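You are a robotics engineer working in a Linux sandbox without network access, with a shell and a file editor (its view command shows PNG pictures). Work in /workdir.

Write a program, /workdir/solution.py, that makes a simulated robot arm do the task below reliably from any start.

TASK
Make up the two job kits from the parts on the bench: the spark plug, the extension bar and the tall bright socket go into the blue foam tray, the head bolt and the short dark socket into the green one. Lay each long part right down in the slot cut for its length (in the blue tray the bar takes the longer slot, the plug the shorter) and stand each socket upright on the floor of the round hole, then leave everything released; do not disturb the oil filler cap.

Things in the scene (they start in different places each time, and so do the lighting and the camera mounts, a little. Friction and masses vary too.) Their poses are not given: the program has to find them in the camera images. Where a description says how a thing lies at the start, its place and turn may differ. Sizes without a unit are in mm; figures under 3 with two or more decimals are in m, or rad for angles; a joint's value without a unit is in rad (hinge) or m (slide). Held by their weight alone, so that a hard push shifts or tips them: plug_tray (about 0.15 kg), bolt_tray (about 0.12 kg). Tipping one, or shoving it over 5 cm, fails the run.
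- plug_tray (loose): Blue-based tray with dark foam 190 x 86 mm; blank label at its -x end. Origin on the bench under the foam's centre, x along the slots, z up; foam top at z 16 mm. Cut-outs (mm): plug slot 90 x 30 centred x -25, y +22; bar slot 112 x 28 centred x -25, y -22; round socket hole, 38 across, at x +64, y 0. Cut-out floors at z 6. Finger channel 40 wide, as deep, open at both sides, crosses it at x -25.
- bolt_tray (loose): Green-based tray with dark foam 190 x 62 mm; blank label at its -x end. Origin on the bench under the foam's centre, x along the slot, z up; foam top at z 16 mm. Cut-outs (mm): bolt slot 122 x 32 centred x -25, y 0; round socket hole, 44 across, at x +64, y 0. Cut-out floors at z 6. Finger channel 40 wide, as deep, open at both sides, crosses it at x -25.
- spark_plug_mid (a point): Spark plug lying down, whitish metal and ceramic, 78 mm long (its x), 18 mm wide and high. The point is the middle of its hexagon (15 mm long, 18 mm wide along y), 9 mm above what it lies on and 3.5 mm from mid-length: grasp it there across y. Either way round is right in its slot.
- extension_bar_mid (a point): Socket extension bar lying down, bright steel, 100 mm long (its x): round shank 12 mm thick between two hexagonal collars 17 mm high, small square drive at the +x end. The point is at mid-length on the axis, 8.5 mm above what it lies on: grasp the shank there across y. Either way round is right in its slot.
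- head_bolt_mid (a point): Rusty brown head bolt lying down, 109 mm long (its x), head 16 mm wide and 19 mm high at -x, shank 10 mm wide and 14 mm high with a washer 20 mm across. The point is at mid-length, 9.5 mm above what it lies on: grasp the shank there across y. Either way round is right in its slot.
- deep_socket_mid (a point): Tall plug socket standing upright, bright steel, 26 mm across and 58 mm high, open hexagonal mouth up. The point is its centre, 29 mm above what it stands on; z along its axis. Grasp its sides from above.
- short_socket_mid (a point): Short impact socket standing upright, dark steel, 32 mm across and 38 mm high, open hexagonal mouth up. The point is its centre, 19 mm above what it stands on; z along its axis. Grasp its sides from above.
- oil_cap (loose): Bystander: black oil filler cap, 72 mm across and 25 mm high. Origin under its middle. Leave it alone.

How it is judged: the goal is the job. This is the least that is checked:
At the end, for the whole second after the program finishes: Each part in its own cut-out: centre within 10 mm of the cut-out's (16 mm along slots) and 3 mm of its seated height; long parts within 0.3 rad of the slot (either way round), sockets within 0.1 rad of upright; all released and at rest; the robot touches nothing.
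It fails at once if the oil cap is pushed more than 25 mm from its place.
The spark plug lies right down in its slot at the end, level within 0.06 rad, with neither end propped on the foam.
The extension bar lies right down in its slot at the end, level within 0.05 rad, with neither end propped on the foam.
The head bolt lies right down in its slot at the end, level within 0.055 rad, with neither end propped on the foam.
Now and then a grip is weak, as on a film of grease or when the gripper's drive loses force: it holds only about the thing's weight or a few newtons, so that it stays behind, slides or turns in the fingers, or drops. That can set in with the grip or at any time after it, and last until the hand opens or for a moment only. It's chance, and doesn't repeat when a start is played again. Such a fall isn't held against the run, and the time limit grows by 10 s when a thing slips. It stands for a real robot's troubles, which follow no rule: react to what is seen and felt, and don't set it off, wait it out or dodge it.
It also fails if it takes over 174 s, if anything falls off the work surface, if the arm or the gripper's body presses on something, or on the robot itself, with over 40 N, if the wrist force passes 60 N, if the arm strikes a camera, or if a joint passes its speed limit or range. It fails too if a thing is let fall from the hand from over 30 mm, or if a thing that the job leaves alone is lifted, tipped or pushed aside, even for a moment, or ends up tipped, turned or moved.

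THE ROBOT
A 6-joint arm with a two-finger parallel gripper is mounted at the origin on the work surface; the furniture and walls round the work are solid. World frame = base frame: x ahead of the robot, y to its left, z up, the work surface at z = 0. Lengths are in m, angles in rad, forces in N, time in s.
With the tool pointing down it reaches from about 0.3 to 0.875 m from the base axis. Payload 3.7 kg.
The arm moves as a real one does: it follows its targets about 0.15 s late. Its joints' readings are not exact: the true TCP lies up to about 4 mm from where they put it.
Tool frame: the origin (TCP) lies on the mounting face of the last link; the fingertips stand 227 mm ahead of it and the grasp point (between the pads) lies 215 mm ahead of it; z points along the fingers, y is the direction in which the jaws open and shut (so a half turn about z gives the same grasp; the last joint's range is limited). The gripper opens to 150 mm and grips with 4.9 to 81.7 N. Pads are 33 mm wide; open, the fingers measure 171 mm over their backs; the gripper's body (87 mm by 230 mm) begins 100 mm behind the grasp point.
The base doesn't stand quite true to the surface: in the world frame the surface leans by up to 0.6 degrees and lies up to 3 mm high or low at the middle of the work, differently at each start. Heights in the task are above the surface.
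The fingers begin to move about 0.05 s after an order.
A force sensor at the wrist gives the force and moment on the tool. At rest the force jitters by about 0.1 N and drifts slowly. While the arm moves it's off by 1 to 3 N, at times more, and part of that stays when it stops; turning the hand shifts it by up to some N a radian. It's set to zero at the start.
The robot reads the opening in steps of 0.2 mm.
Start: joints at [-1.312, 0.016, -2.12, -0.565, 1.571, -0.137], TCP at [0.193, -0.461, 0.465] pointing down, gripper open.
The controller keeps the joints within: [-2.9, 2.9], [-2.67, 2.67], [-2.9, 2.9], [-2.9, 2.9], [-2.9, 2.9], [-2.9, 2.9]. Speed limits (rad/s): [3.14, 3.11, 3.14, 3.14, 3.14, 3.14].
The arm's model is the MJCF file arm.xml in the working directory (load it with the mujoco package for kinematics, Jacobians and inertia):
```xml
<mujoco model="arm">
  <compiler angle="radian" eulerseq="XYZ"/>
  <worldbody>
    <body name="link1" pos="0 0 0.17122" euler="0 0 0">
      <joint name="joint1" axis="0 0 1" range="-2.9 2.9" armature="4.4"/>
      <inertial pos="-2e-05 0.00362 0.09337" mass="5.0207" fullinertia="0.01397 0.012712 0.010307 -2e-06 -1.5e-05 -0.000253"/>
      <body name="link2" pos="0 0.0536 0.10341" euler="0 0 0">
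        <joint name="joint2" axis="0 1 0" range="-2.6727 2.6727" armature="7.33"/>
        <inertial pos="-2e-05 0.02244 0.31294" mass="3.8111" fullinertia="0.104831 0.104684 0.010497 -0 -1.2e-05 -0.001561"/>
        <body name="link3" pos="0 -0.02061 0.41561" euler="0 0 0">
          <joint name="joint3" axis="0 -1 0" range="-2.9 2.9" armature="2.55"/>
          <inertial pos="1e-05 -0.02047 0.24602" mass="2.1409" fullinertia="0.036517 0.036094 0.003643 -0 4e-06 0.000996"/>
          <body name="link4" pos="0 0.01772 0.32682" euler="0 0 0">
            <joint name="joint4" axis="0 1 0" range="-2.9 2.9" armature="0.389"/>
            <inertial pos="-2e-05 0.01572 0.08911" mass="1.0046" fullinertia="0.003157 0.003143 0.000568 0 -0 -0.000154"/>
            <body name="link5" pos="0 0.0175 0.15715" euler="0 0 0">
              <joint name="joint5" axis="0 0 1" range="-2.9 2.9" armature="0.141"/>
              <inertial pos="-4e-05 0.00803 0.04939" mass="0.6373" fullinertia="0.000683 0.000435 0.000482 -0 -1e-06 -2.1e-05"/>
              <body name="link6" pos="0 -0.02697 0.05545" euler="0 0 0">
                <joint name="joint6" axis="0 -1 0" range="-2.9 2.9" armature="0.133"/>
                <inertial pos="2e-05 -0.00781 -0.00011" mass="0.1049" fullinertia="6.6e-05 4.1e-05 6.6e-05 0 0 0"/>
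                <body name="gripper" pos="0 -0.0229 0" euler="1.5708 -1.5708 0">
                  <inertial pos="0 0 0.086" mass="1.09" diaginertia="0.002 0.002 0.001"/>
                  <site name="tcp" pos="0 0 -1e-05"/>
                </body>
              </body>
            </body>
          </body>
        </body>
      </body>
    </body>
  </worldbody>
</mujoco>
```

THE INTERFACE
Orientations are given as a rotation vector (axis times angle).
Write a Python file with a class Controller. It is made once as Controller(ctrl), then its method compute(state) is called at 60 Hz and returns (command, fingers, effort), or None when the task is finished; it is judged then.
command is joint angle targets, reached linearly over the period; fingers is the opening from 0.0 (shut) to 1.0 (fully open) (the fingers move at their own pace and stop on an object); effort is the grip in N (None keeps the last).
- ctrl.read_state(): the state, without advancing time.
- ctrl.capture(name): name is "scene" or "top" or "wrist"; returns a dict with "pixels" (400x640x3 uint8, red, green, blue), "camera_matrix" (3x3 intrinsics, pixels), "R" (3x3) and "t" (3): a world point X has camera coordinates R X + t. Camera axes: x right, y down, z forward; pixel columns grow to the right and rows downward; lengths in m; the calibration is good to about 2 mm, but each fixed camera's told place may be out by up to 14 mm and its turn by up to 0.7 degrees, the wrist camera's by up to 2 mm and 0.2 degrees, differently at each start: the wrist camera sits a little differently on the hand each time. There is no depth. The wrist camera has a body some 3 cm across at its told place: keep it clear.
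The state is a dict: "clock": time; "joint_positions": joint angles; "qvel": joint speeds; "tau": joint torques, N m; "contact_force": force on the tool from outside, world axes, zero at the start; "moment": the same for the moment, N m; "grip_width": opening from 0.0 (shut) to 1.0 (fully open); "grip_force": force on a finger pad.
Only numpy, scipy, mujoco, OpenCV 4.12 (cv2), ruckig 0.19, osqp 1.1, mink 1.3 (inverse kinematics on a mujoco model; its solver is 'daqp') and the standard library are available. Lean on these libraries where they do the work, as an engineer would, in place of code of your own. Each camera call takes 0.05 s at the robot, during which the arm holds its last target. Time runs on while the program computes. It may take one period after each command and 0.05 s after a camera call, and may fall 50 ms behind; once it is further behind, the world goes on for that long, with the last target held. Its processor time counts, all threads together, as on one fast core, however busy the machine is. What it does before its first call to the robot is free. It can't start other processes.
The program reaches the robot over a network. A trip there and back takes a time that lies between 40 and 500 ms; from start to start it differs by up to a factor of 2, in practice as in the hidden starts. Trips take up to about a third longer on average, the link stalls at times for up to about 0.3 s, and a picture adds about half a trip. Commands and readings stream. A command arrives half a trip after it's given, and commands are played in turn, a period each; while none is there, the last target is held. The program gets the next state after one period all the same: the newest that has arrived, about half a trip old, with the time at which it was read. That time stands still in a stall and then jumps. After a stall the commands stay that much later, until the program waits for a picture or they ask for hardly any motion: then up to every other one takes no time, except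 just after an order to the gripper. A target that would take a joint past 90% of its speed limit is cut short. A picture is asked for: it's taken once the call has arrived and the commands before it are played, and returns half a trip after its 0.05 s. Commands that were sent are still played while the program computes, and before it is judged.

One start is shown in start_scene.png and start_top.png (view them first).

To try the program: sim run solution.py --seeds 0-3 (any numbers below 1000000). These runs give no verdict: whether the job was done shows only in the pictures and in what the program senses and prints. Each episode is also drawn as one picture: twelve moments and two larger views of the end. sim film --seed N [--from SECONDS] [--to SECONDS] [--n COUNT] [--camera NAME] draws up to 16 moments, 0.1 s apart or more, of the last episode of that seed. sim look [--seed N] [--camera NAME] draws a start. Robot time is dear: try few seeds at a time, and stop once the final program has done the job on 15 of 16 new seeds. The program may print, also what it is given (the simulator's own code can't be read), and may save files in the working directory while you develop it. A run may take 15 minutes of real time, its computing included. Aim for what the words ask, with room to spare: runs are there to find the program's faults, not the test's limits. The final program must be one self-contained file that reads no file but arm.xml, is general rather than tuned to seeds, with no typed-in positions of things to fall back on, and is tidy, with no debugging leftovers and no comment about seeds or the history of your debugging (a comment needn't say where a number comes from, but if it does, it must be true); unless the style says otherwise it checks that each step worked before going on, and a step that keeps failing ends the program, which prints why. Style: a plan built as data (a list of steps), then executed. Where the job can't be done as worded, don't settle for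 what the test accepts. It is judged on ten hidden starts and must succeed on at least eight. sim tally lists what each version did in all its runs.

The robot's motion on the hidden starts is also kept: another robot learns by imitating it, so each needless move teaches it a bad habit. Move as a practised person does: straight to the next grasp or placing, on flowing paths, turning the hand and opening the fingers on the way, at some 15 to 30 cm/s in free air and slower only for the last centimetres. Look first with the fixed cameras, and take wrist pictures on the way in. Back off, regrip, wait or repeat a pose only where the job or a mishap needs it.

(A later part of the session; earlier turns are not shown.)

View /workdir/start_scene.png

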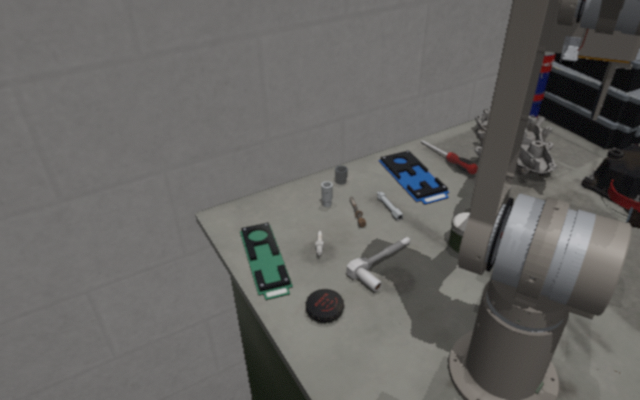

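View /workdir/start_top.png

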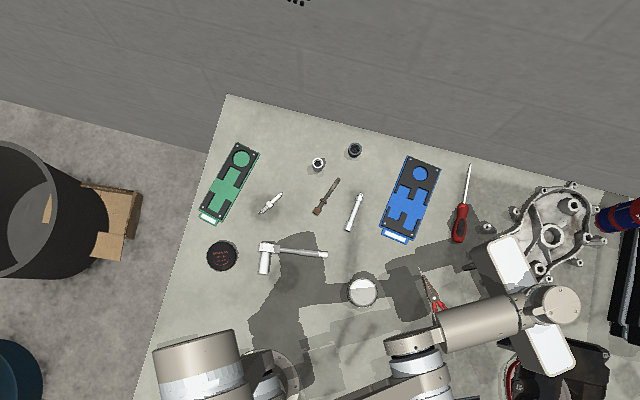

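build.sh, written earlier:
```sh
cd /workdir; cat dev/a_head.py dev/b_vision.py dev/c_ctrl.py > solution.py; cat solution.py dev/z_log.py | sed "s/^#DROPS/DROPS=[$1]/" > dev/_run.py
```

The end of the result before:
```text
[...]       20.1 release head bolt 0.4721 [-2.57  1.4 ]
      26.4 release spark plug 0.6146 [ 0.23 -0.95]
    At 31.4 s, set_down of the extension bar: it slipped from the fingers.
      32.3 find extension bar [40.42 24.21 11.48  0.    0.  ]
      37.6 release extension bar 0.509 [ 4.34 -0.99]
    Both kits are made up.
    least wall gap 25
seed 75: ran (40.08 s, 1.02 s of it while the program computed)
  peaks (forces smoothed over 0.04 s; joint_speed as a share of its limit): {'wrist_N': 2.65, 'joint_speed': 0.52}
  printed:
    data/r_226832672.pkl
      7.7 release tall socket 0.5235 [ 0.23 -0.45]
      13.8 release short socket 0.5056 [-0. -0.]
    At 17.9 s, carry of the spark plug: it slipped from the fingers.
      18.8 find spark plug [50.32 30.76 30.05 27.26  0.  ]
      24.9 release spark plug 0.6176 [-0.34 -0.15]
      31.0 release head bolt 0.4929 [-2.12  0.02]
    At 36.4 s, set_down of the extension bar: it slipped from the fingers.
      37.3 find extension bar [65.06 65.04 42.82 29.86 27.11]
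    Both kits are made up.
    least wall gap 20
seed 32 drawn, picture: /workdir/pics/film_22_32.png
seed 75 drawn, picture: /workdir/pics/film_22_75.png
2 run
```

```bash
cd /workdir; sh dev/build.sh; sim run dev/_run.py --seeds 100-107 > o.txt; grep -v " carry [a-z ]* \[" o.txt; grep " carry [a-z ]* \[" o.txt | python -c "
import sys,re
for l in sys.stdin:
    v=list(map(float,l[l.index('[')+1:l.index(']')].split())); print(l[:l.index('[')].split()[3][:4],'%.0f/%.0f'%(v[0],max(v[1:])),end='; ')"
```

```text
seed 100: ran (33.17 s, 0.63 s of it while the program computed)
  peaks (forces smoothed over 0.04 s; joint_speed as a share of its limit): {'wrist_N': 3.04, 'joint_speed': 0.49}
  printed:
    data/r_226891811.pkl
      6.9 release short socket 0.4699 [-0.46 -0.19]
      13.0 release tall socket 0.5017 [0.86 0.04]
      18.5 release extension bar 0.4531 [0.53 0.84]
      24.5 release head bolt 0.4824 [-2.23 -0.78]
      30.7 release spark plug 0.4882 [0.07 0.76]
    Both kits are made up.
    least wall gap 29
seed 101: ran (34.02 s, 0.49 s of it while the program computed)
  peaks (forces smoothed over 0.04 s; joint_speed as a share of its limit): {'wrist_N': 29.85, 'joint_speed': 0.35}
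  printed:
    data/r_226891599.pkl
      7.4 release tall socket 0.5311 [ 0.68 -0.21]
      14.2 release short socket 0.4317 [3.1  0.52]
      19.8 release head bolt 0.4921 [0.24 2.63]
      25.5 release spark plug 0.5701 [-0.27  0.12]
      31.3 release extension bar 0.4915 [-0.51 -0.32]
    Both kits are made up.
    least wall gap 20
seed 102: ran (33.98 s, 0.71 s of it while the program computed)
  peaks (forces smoothed over 0.04 s; joint_speed as a share of its limit): {'wrist_N': 4.76, 'joint_speed': 0.46}
  printed:
    data/r_226891612.pkl
      7.8 release tall socket 0.5481 [2.66 0.32]
      14.4 release short socket 0.4909 [-0.44 -0.24]
      20.2 release head bolt 0.485 [-2.13 -0.3 ]
      26.3 release spark plug 0.5797 [0.18 0.17]
      31.5 release extension bar 0.5185 [-0.6   0.04]
    Both kits are made up.
    least wall gap 26
seed 103: ran (34.89 s, 0.53 s of it while the program computed)
  peaks (forces smoothed over 0.04 s; joint_speed as a share of its limit): {'wrist_N': 2.58, 'joint_speed': 0.55}
  printed:
    data/r_226891907.pkl
      7.8 release short socket 0.507 [ 0.23 -0.44]
      14.2 release tall socket 0.5695 [ 0. -0.]
      19.9 release spark plug 0.5041 [0.14 0.36]
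      26.0 release head bolt 0.4566 [-2.36  0.01]
      32.3 release extension bar 0.4483 [-1.17 -0.8 ]
    Both kits are made up.
    least wall gap 26
seed 104: ran (34.3 s, 0.53 s of it while the program computed)
  peaks (forces smoothed over 0.04 s; joint_speed as a share of its limit): {'wrist_N': 2.28, 'joint_speed': 0.37}
  printed:
    data/r_226924171.pkl
      7.3 release tall socket 0.4691 [0.4 0.3]
      13.8 release short socket 0.5018 [ 0. -0.]
      20.1 release head bolt 0.4702 [-1.77  0.12]
      26.4 release spark plug 0.4806 [-0.3  -0.29]
      31.8 release extension bar 0.4264 [-1.   -0.31]
    Both kits are made up.
    least wall gap 24
seed 105: ran (36.39 s, 0.64 s of it while the program computed)
  peaks (forces smoothed over 0.04 s; joint_speed as a share of its limit): {'wrist_N': 2.39, 'joint_speed': 0.4}
  printed:
    data/r_226927619.pkl
      7.9 release tall socket 0.51 [ 0.68 -0.19]
      14.5 release short socket 0.4254 [0. 0.]
      21.1 release extension bar 0.4523 [-0.94 -0.22]
      27.4 release head bolt 0.4821 [-2.19  0.34]
      33.9 release spark plug 0.5521 [-1.    0.63]
    Both kits are made up.
    least wall gap 20
seed 106: ran (38.95 s, 1.17 s of it while the program computed)
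  peaks (forces smoothed over 0.04 s; joint_speed as a share of its limit): {'wrist_N': 2.96, 'joint_speed': 0.48}
  printed:
    data/r_226928448.pkl
      7.8 release tall socket 0.5002 [ 0.61 -1.04]
      13.9 release short socket 0.606 [ 0.81 -0.28]
      19.9 release spark plug 0.4972 [-1.76  0.03]
    At 21.4 s, approach of the extension bar: it is not where it was expected.
      22.2 find extension bar [21.18 14.02 12.38 12.17 11.92]
      23.9 find extension bar [64.14 52.62 32.01 16.34  0.  ]
      30.3 release extension bar 0.4415 [-0.67 -0.67]
      36.3 release head bolt 0.4646 [-2.02  0.76]
    Both kits are made up.
    least wall gap 28
seed 107: ran (34.35 s, 0.56 s of it while the program computed)
  peaks (forces smoothed over 0.04 s; joint_speed as a share of its limit): {'wrist_N': 2.43, 'joint_speed': 0.52}
  printed:
    data/r_226937472.pkl
      7.7 release short socket 0.5248 [0.65 0.25]
      13.9 release tall socket 0.5048 [0.45 0.22]
      20.1 release head bolt 0.4714 [-2.76  0.59]
      26.5 release spark plug 0.5904 [-2.13  0.69]
      31.7 release extension bar 0.5347 [-0.58  0.28]
    Both kits are made up.
    least wall gap 25
seed 100 drawn, picture: /workdir/pics/film_30_100.png
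seed 101 drawn, picture: /workdir/pics/film_30_101.png
seed 102 drawn, picture: /workdir/pics/film_30_102.png
seed 103 drawn, picture: /workdir/pics/film_30_103.png
seed 104 drawn, picture: /workdir/pics/film_30_104.png
seed 105 drawn, picture: /workdir/pics/film_30_105.png
seed 106 drawn, picture: /workdir/pics/film_30_106.png
seed 107 drawn, picture: /workdir/pics/film_30_107.png
8 run
sock 46/41; sock 40/38; bar 32/27; bolt 34/31; plug 36/34; sock 45/39; sock 38/42; bolt 33/32; plug 39/35; bar 35/28; sock 37/30; sock 46/35; bolt 36/33; plug 35/30; bar 33/27; sock 46/41; sock 45/40; plug 35/31; bolt 32/31; bar 31/27; sock 41/36; sock 43/40; bolt 29/31; plug 36/32; bar 31/27; sock 43/38; sock 38/35; bar 29/25; bolt 31/29; plug 36/31; sock 35/31; sock 49/42; plug 33/31; bar 32/26; bolt 32/30; sock 42/41; sock 44/40; bolt 34/33; plug 34/34; bar 36/28;
```

```bash
cd /workdir; python dev/show.py data/r_226891599.pkl; cp m.png a.png; cp m2.png a2.png; python - <<'E'
import pickle
exec(open('solution.py').read())
d=pickle.load(open('data/r_226928448.pkl','rb')); v=View(d['pics'][1],unseen_worth=0); im=d['pics'][1]['pixels'][:,:,::-1]
trays,parts=make_things(); survey_trays(v,trays); op=survey_parts(v,trays,parts)
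for y in op: print([(round(s,2),g.centre[:2].round(3).tolist()) for s,g in y])
im=cv2.resize(im,None,fx=3,fy=3,interpolation=cv2.INTER_CUBIC)
for p,c in zip(parts,[(0,0,255),(0,255,0),(255,0,255),(255,0,0),(0,128,255)]):
    k,pt,nn=outline(v,p,p.centre,p.axis,.004)
    for u in (v.project(k+pt)*3+1).round().astype(int): cv2.circle(im,u,1,c,-1)
cv2.imwrite('m.png',im[250:900,500:1500])
E
```

View /workdir/a.png

View /workdir/a2.png

View /workdir/m.png

```text
[(0.35, [0.514, -0.159]), (0.34, [0.555, -0.071]), (0.25, [0.426, -0.158]), (np.float64(0.18), [0.282, -0.009])]
[(0.55, [0.564, -0.069]), (0.25, [0.589, -0.081]), (0.25, [0.45, -0.23]), (0.21, [0.411, -0.032])]
[(1.35, [0.477, -0.0]), (np.float64(1.0), [0.507, -0.318]), (np.float64(0.89), [0.493, -0.342]), (np.float64(0.95), [0.503, -0.192]), (0.77, [0.481, -0.178])]
[(0.97, [0.467, 0.002]), (np.float64(0.92), [0.497, -0.34]), (np.float64(0.91), [0.509, -0.316]), (0.82, [0.491, -0.006]), (np.float64(0.74), [0.511, -0.196])]
[(0.84, [0.471, -0.188]), (np.float64(0.12), [0.627, -0.232]), (0.38, [0.441, -0.088]), (np.float64(0.37), [0.417, -0.076])]
```

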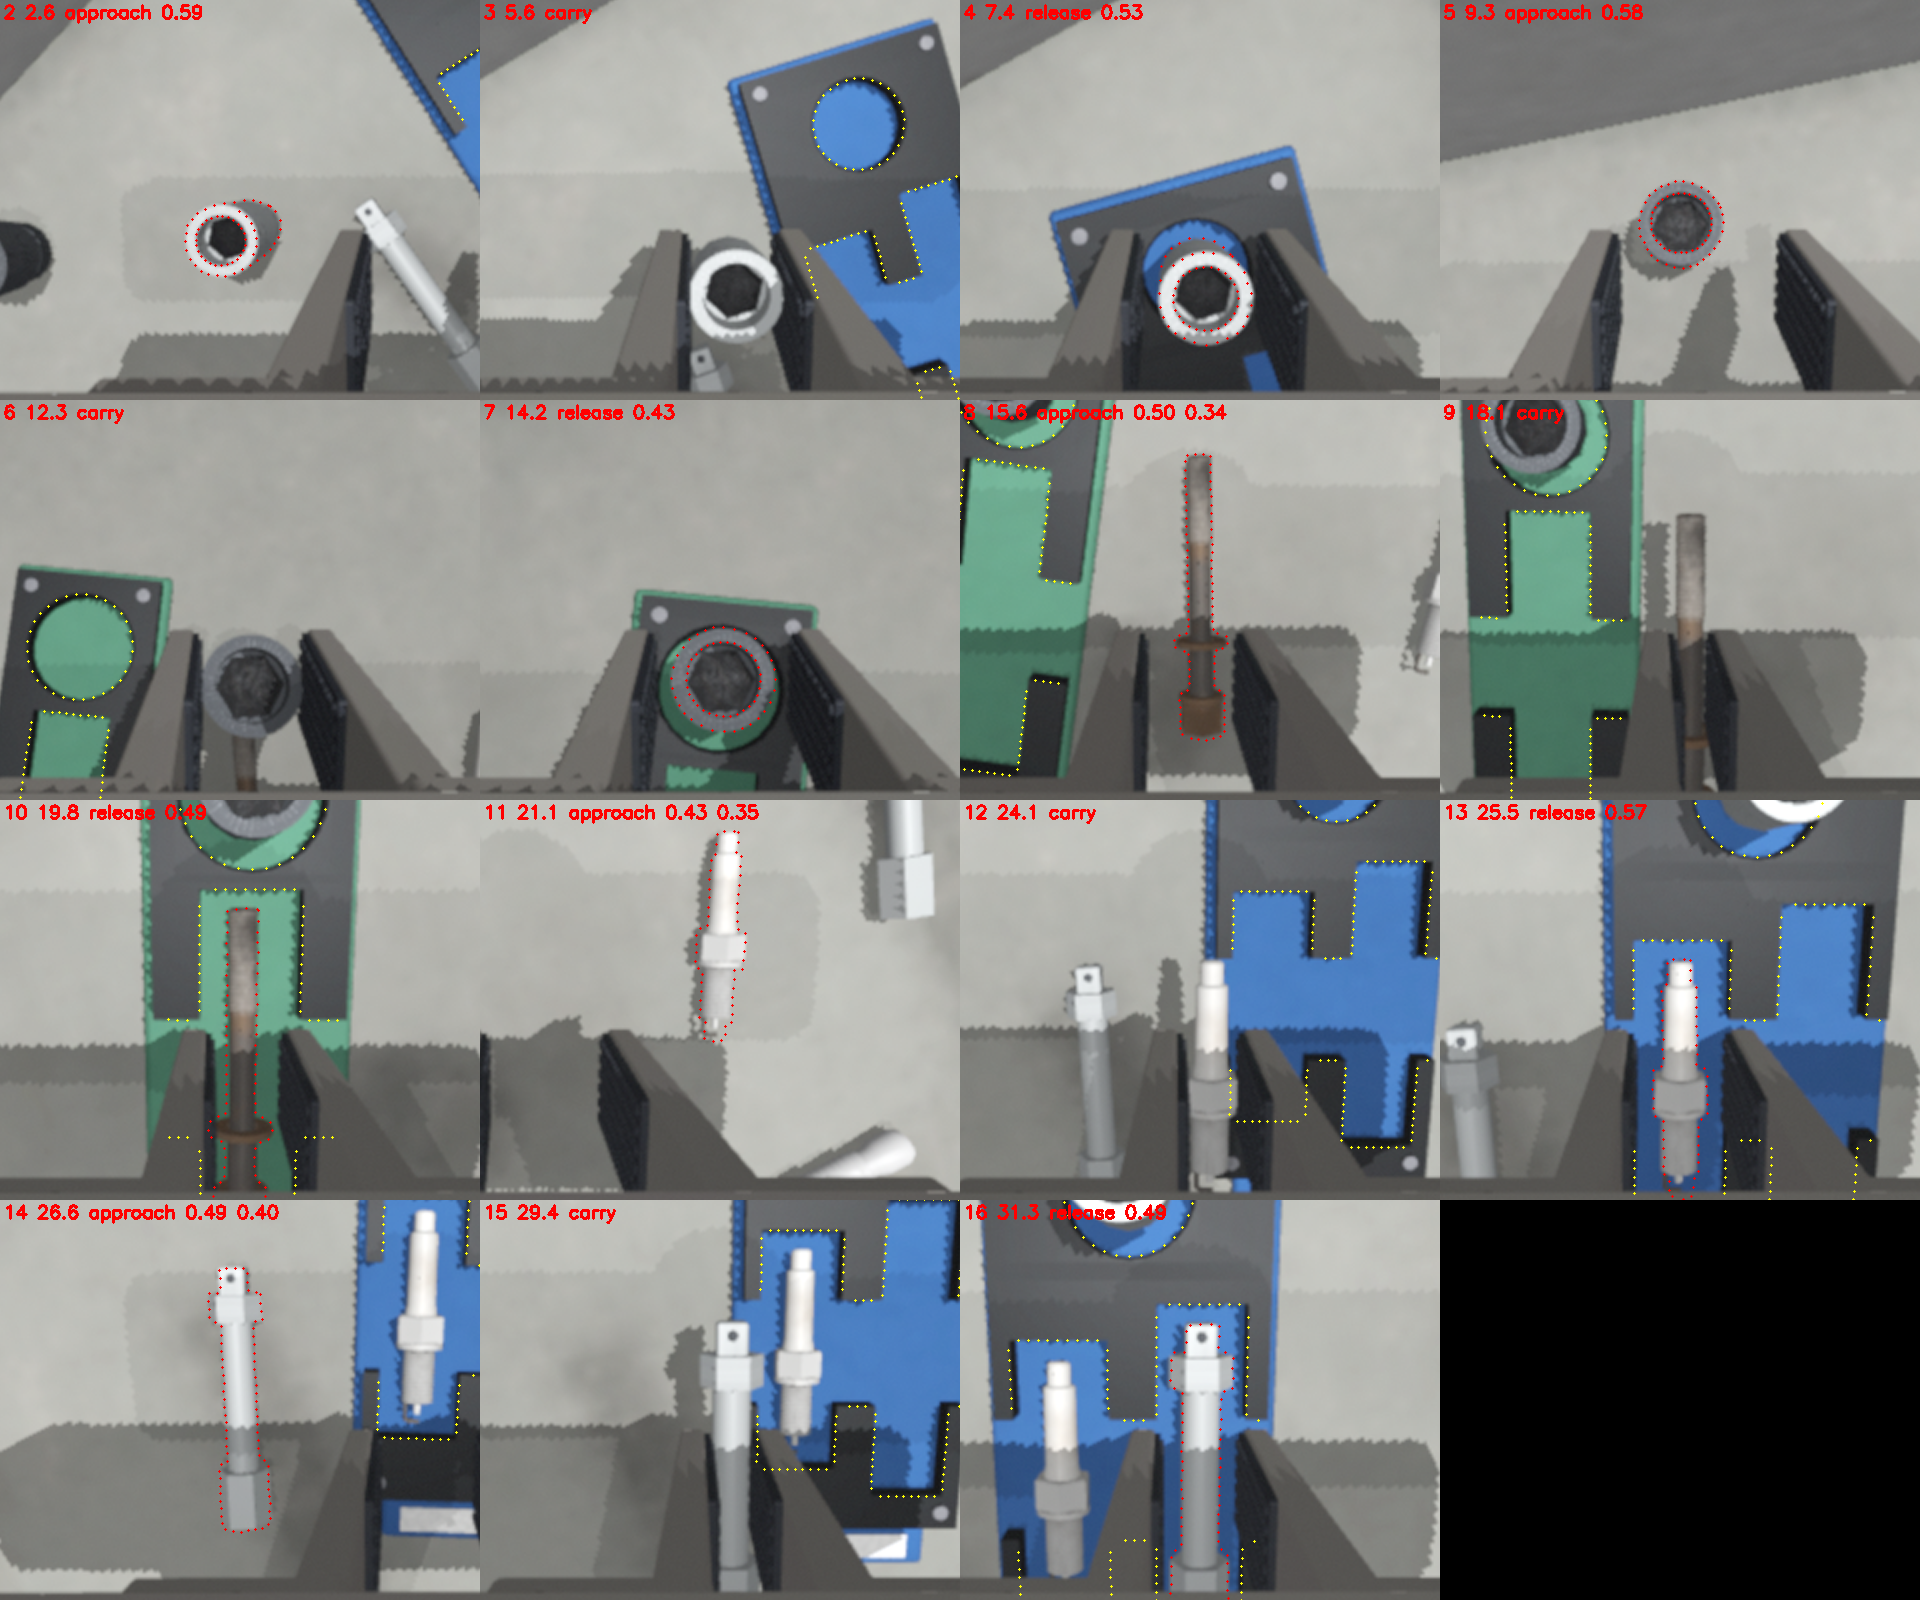

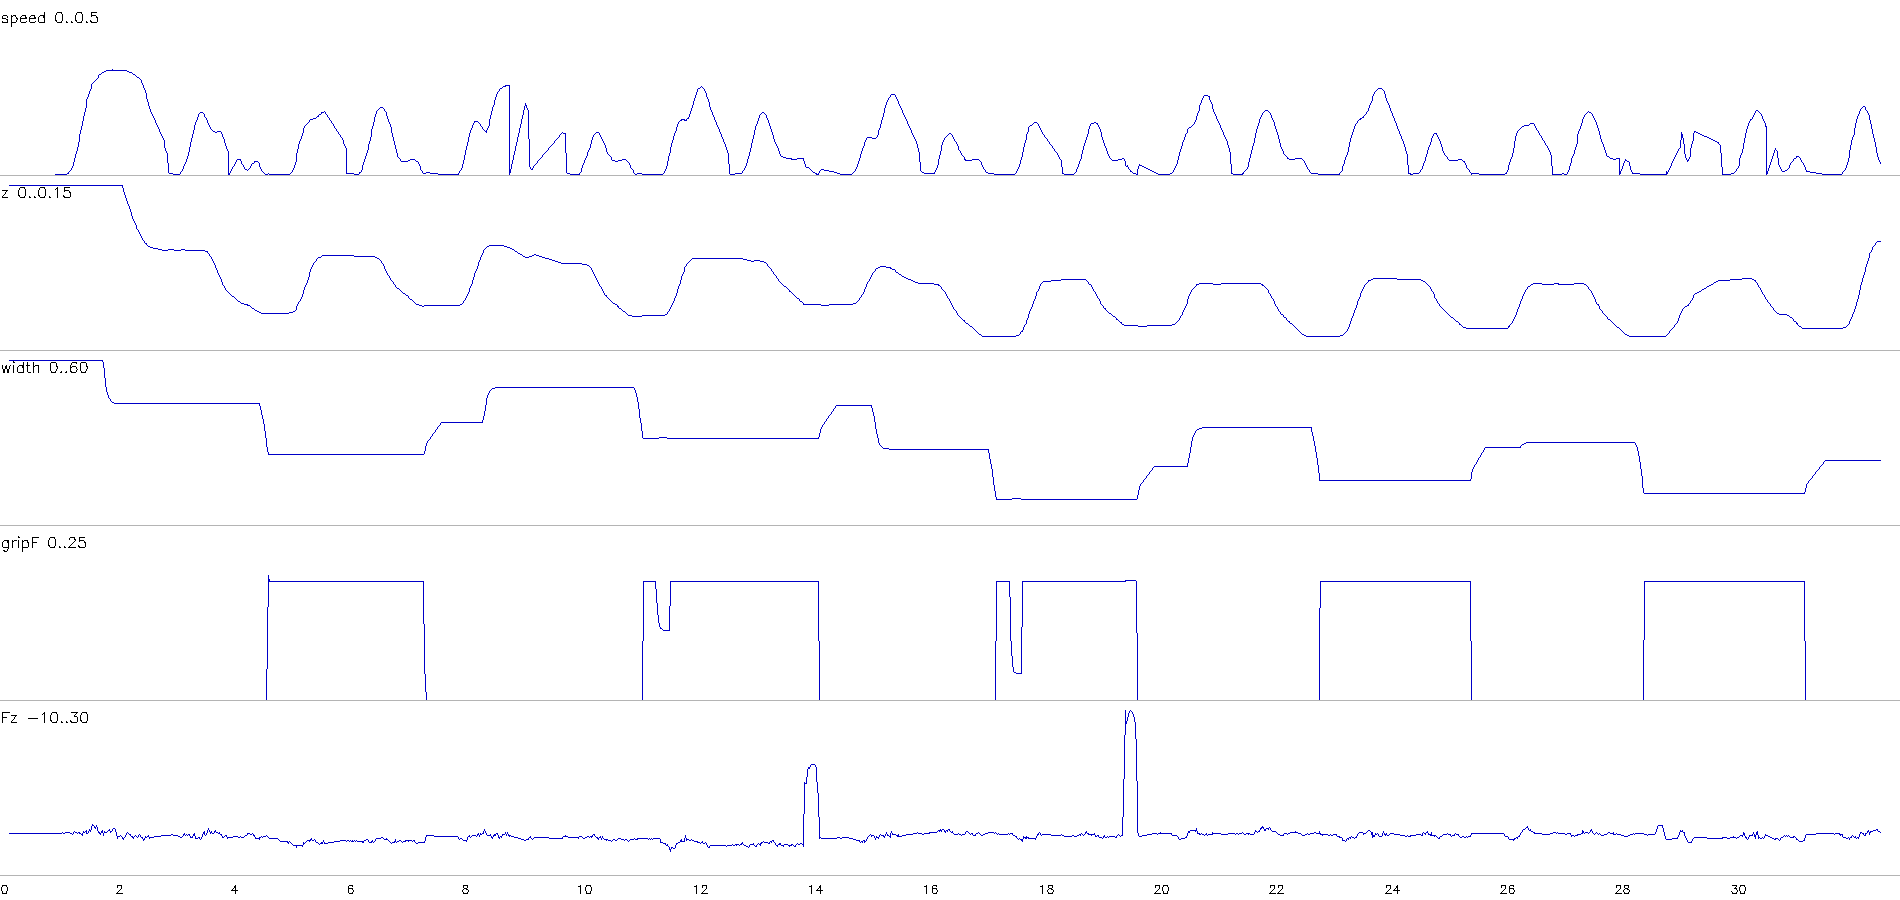

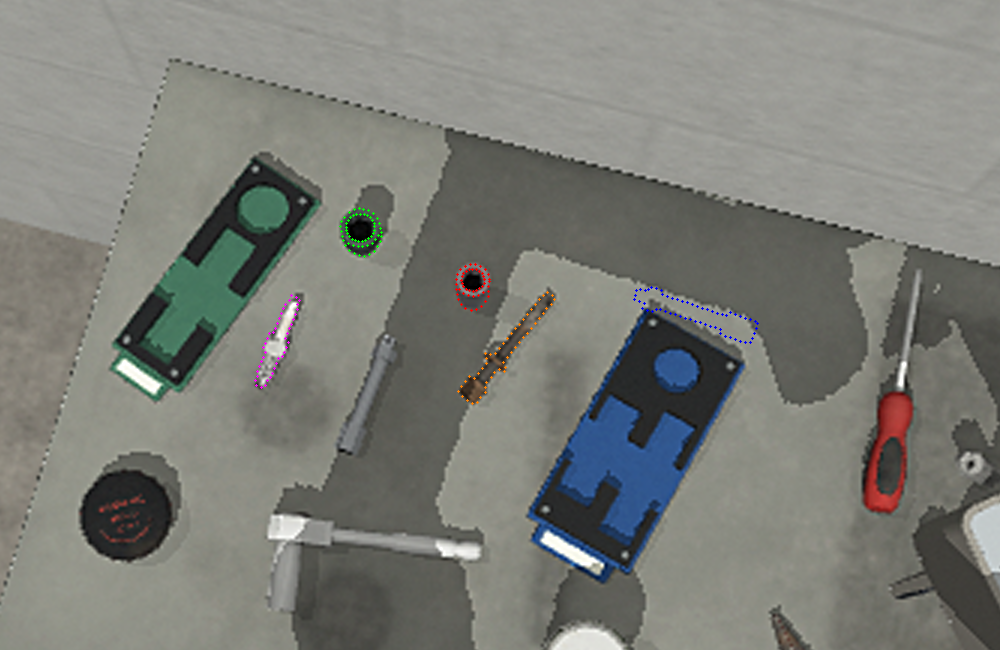

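```bash
cd /workdir; python - <<'E'
import pickle,glob,numpy as np,cv2
o=[]
ims=[pickle.load(open('data/r_226928448.pkl','rb'))['pics'][1]['pixels']]+[cv2.imread(f'looks/top_{s}.png')[:,:,::-1] for s in (20,25,75)]
for p in ims:
    p=p[90:290,190:480]; L=np.log(cv2.GaussianBlur(p.astype(np.float32),(0,0),.8)+12)
    a=L[...,0]-L[...,2]; b=L[...,1]-(L[...,0]+L[...,2])/2
    g=lambda x,k:cv2.cvtColor(np.clip(128+(x-np.median(x))*k,0,255).astype(np.uint8),cv2.COLOR_GRAY2BGR)
    o.append(np.hstack([p[:,:,::-1],g(a,1200),g(b,2500)]))
cv2.imwrite('m.png',cv2.resize(np.vstack(o),None,fx=2,fy=2))
E
for s in $(seq 80 139); do f=$(sim look --seed $s --camera top | awk '{print $2}'); mv $f looks/top_$s.png; done
```

View /workdir/m.png

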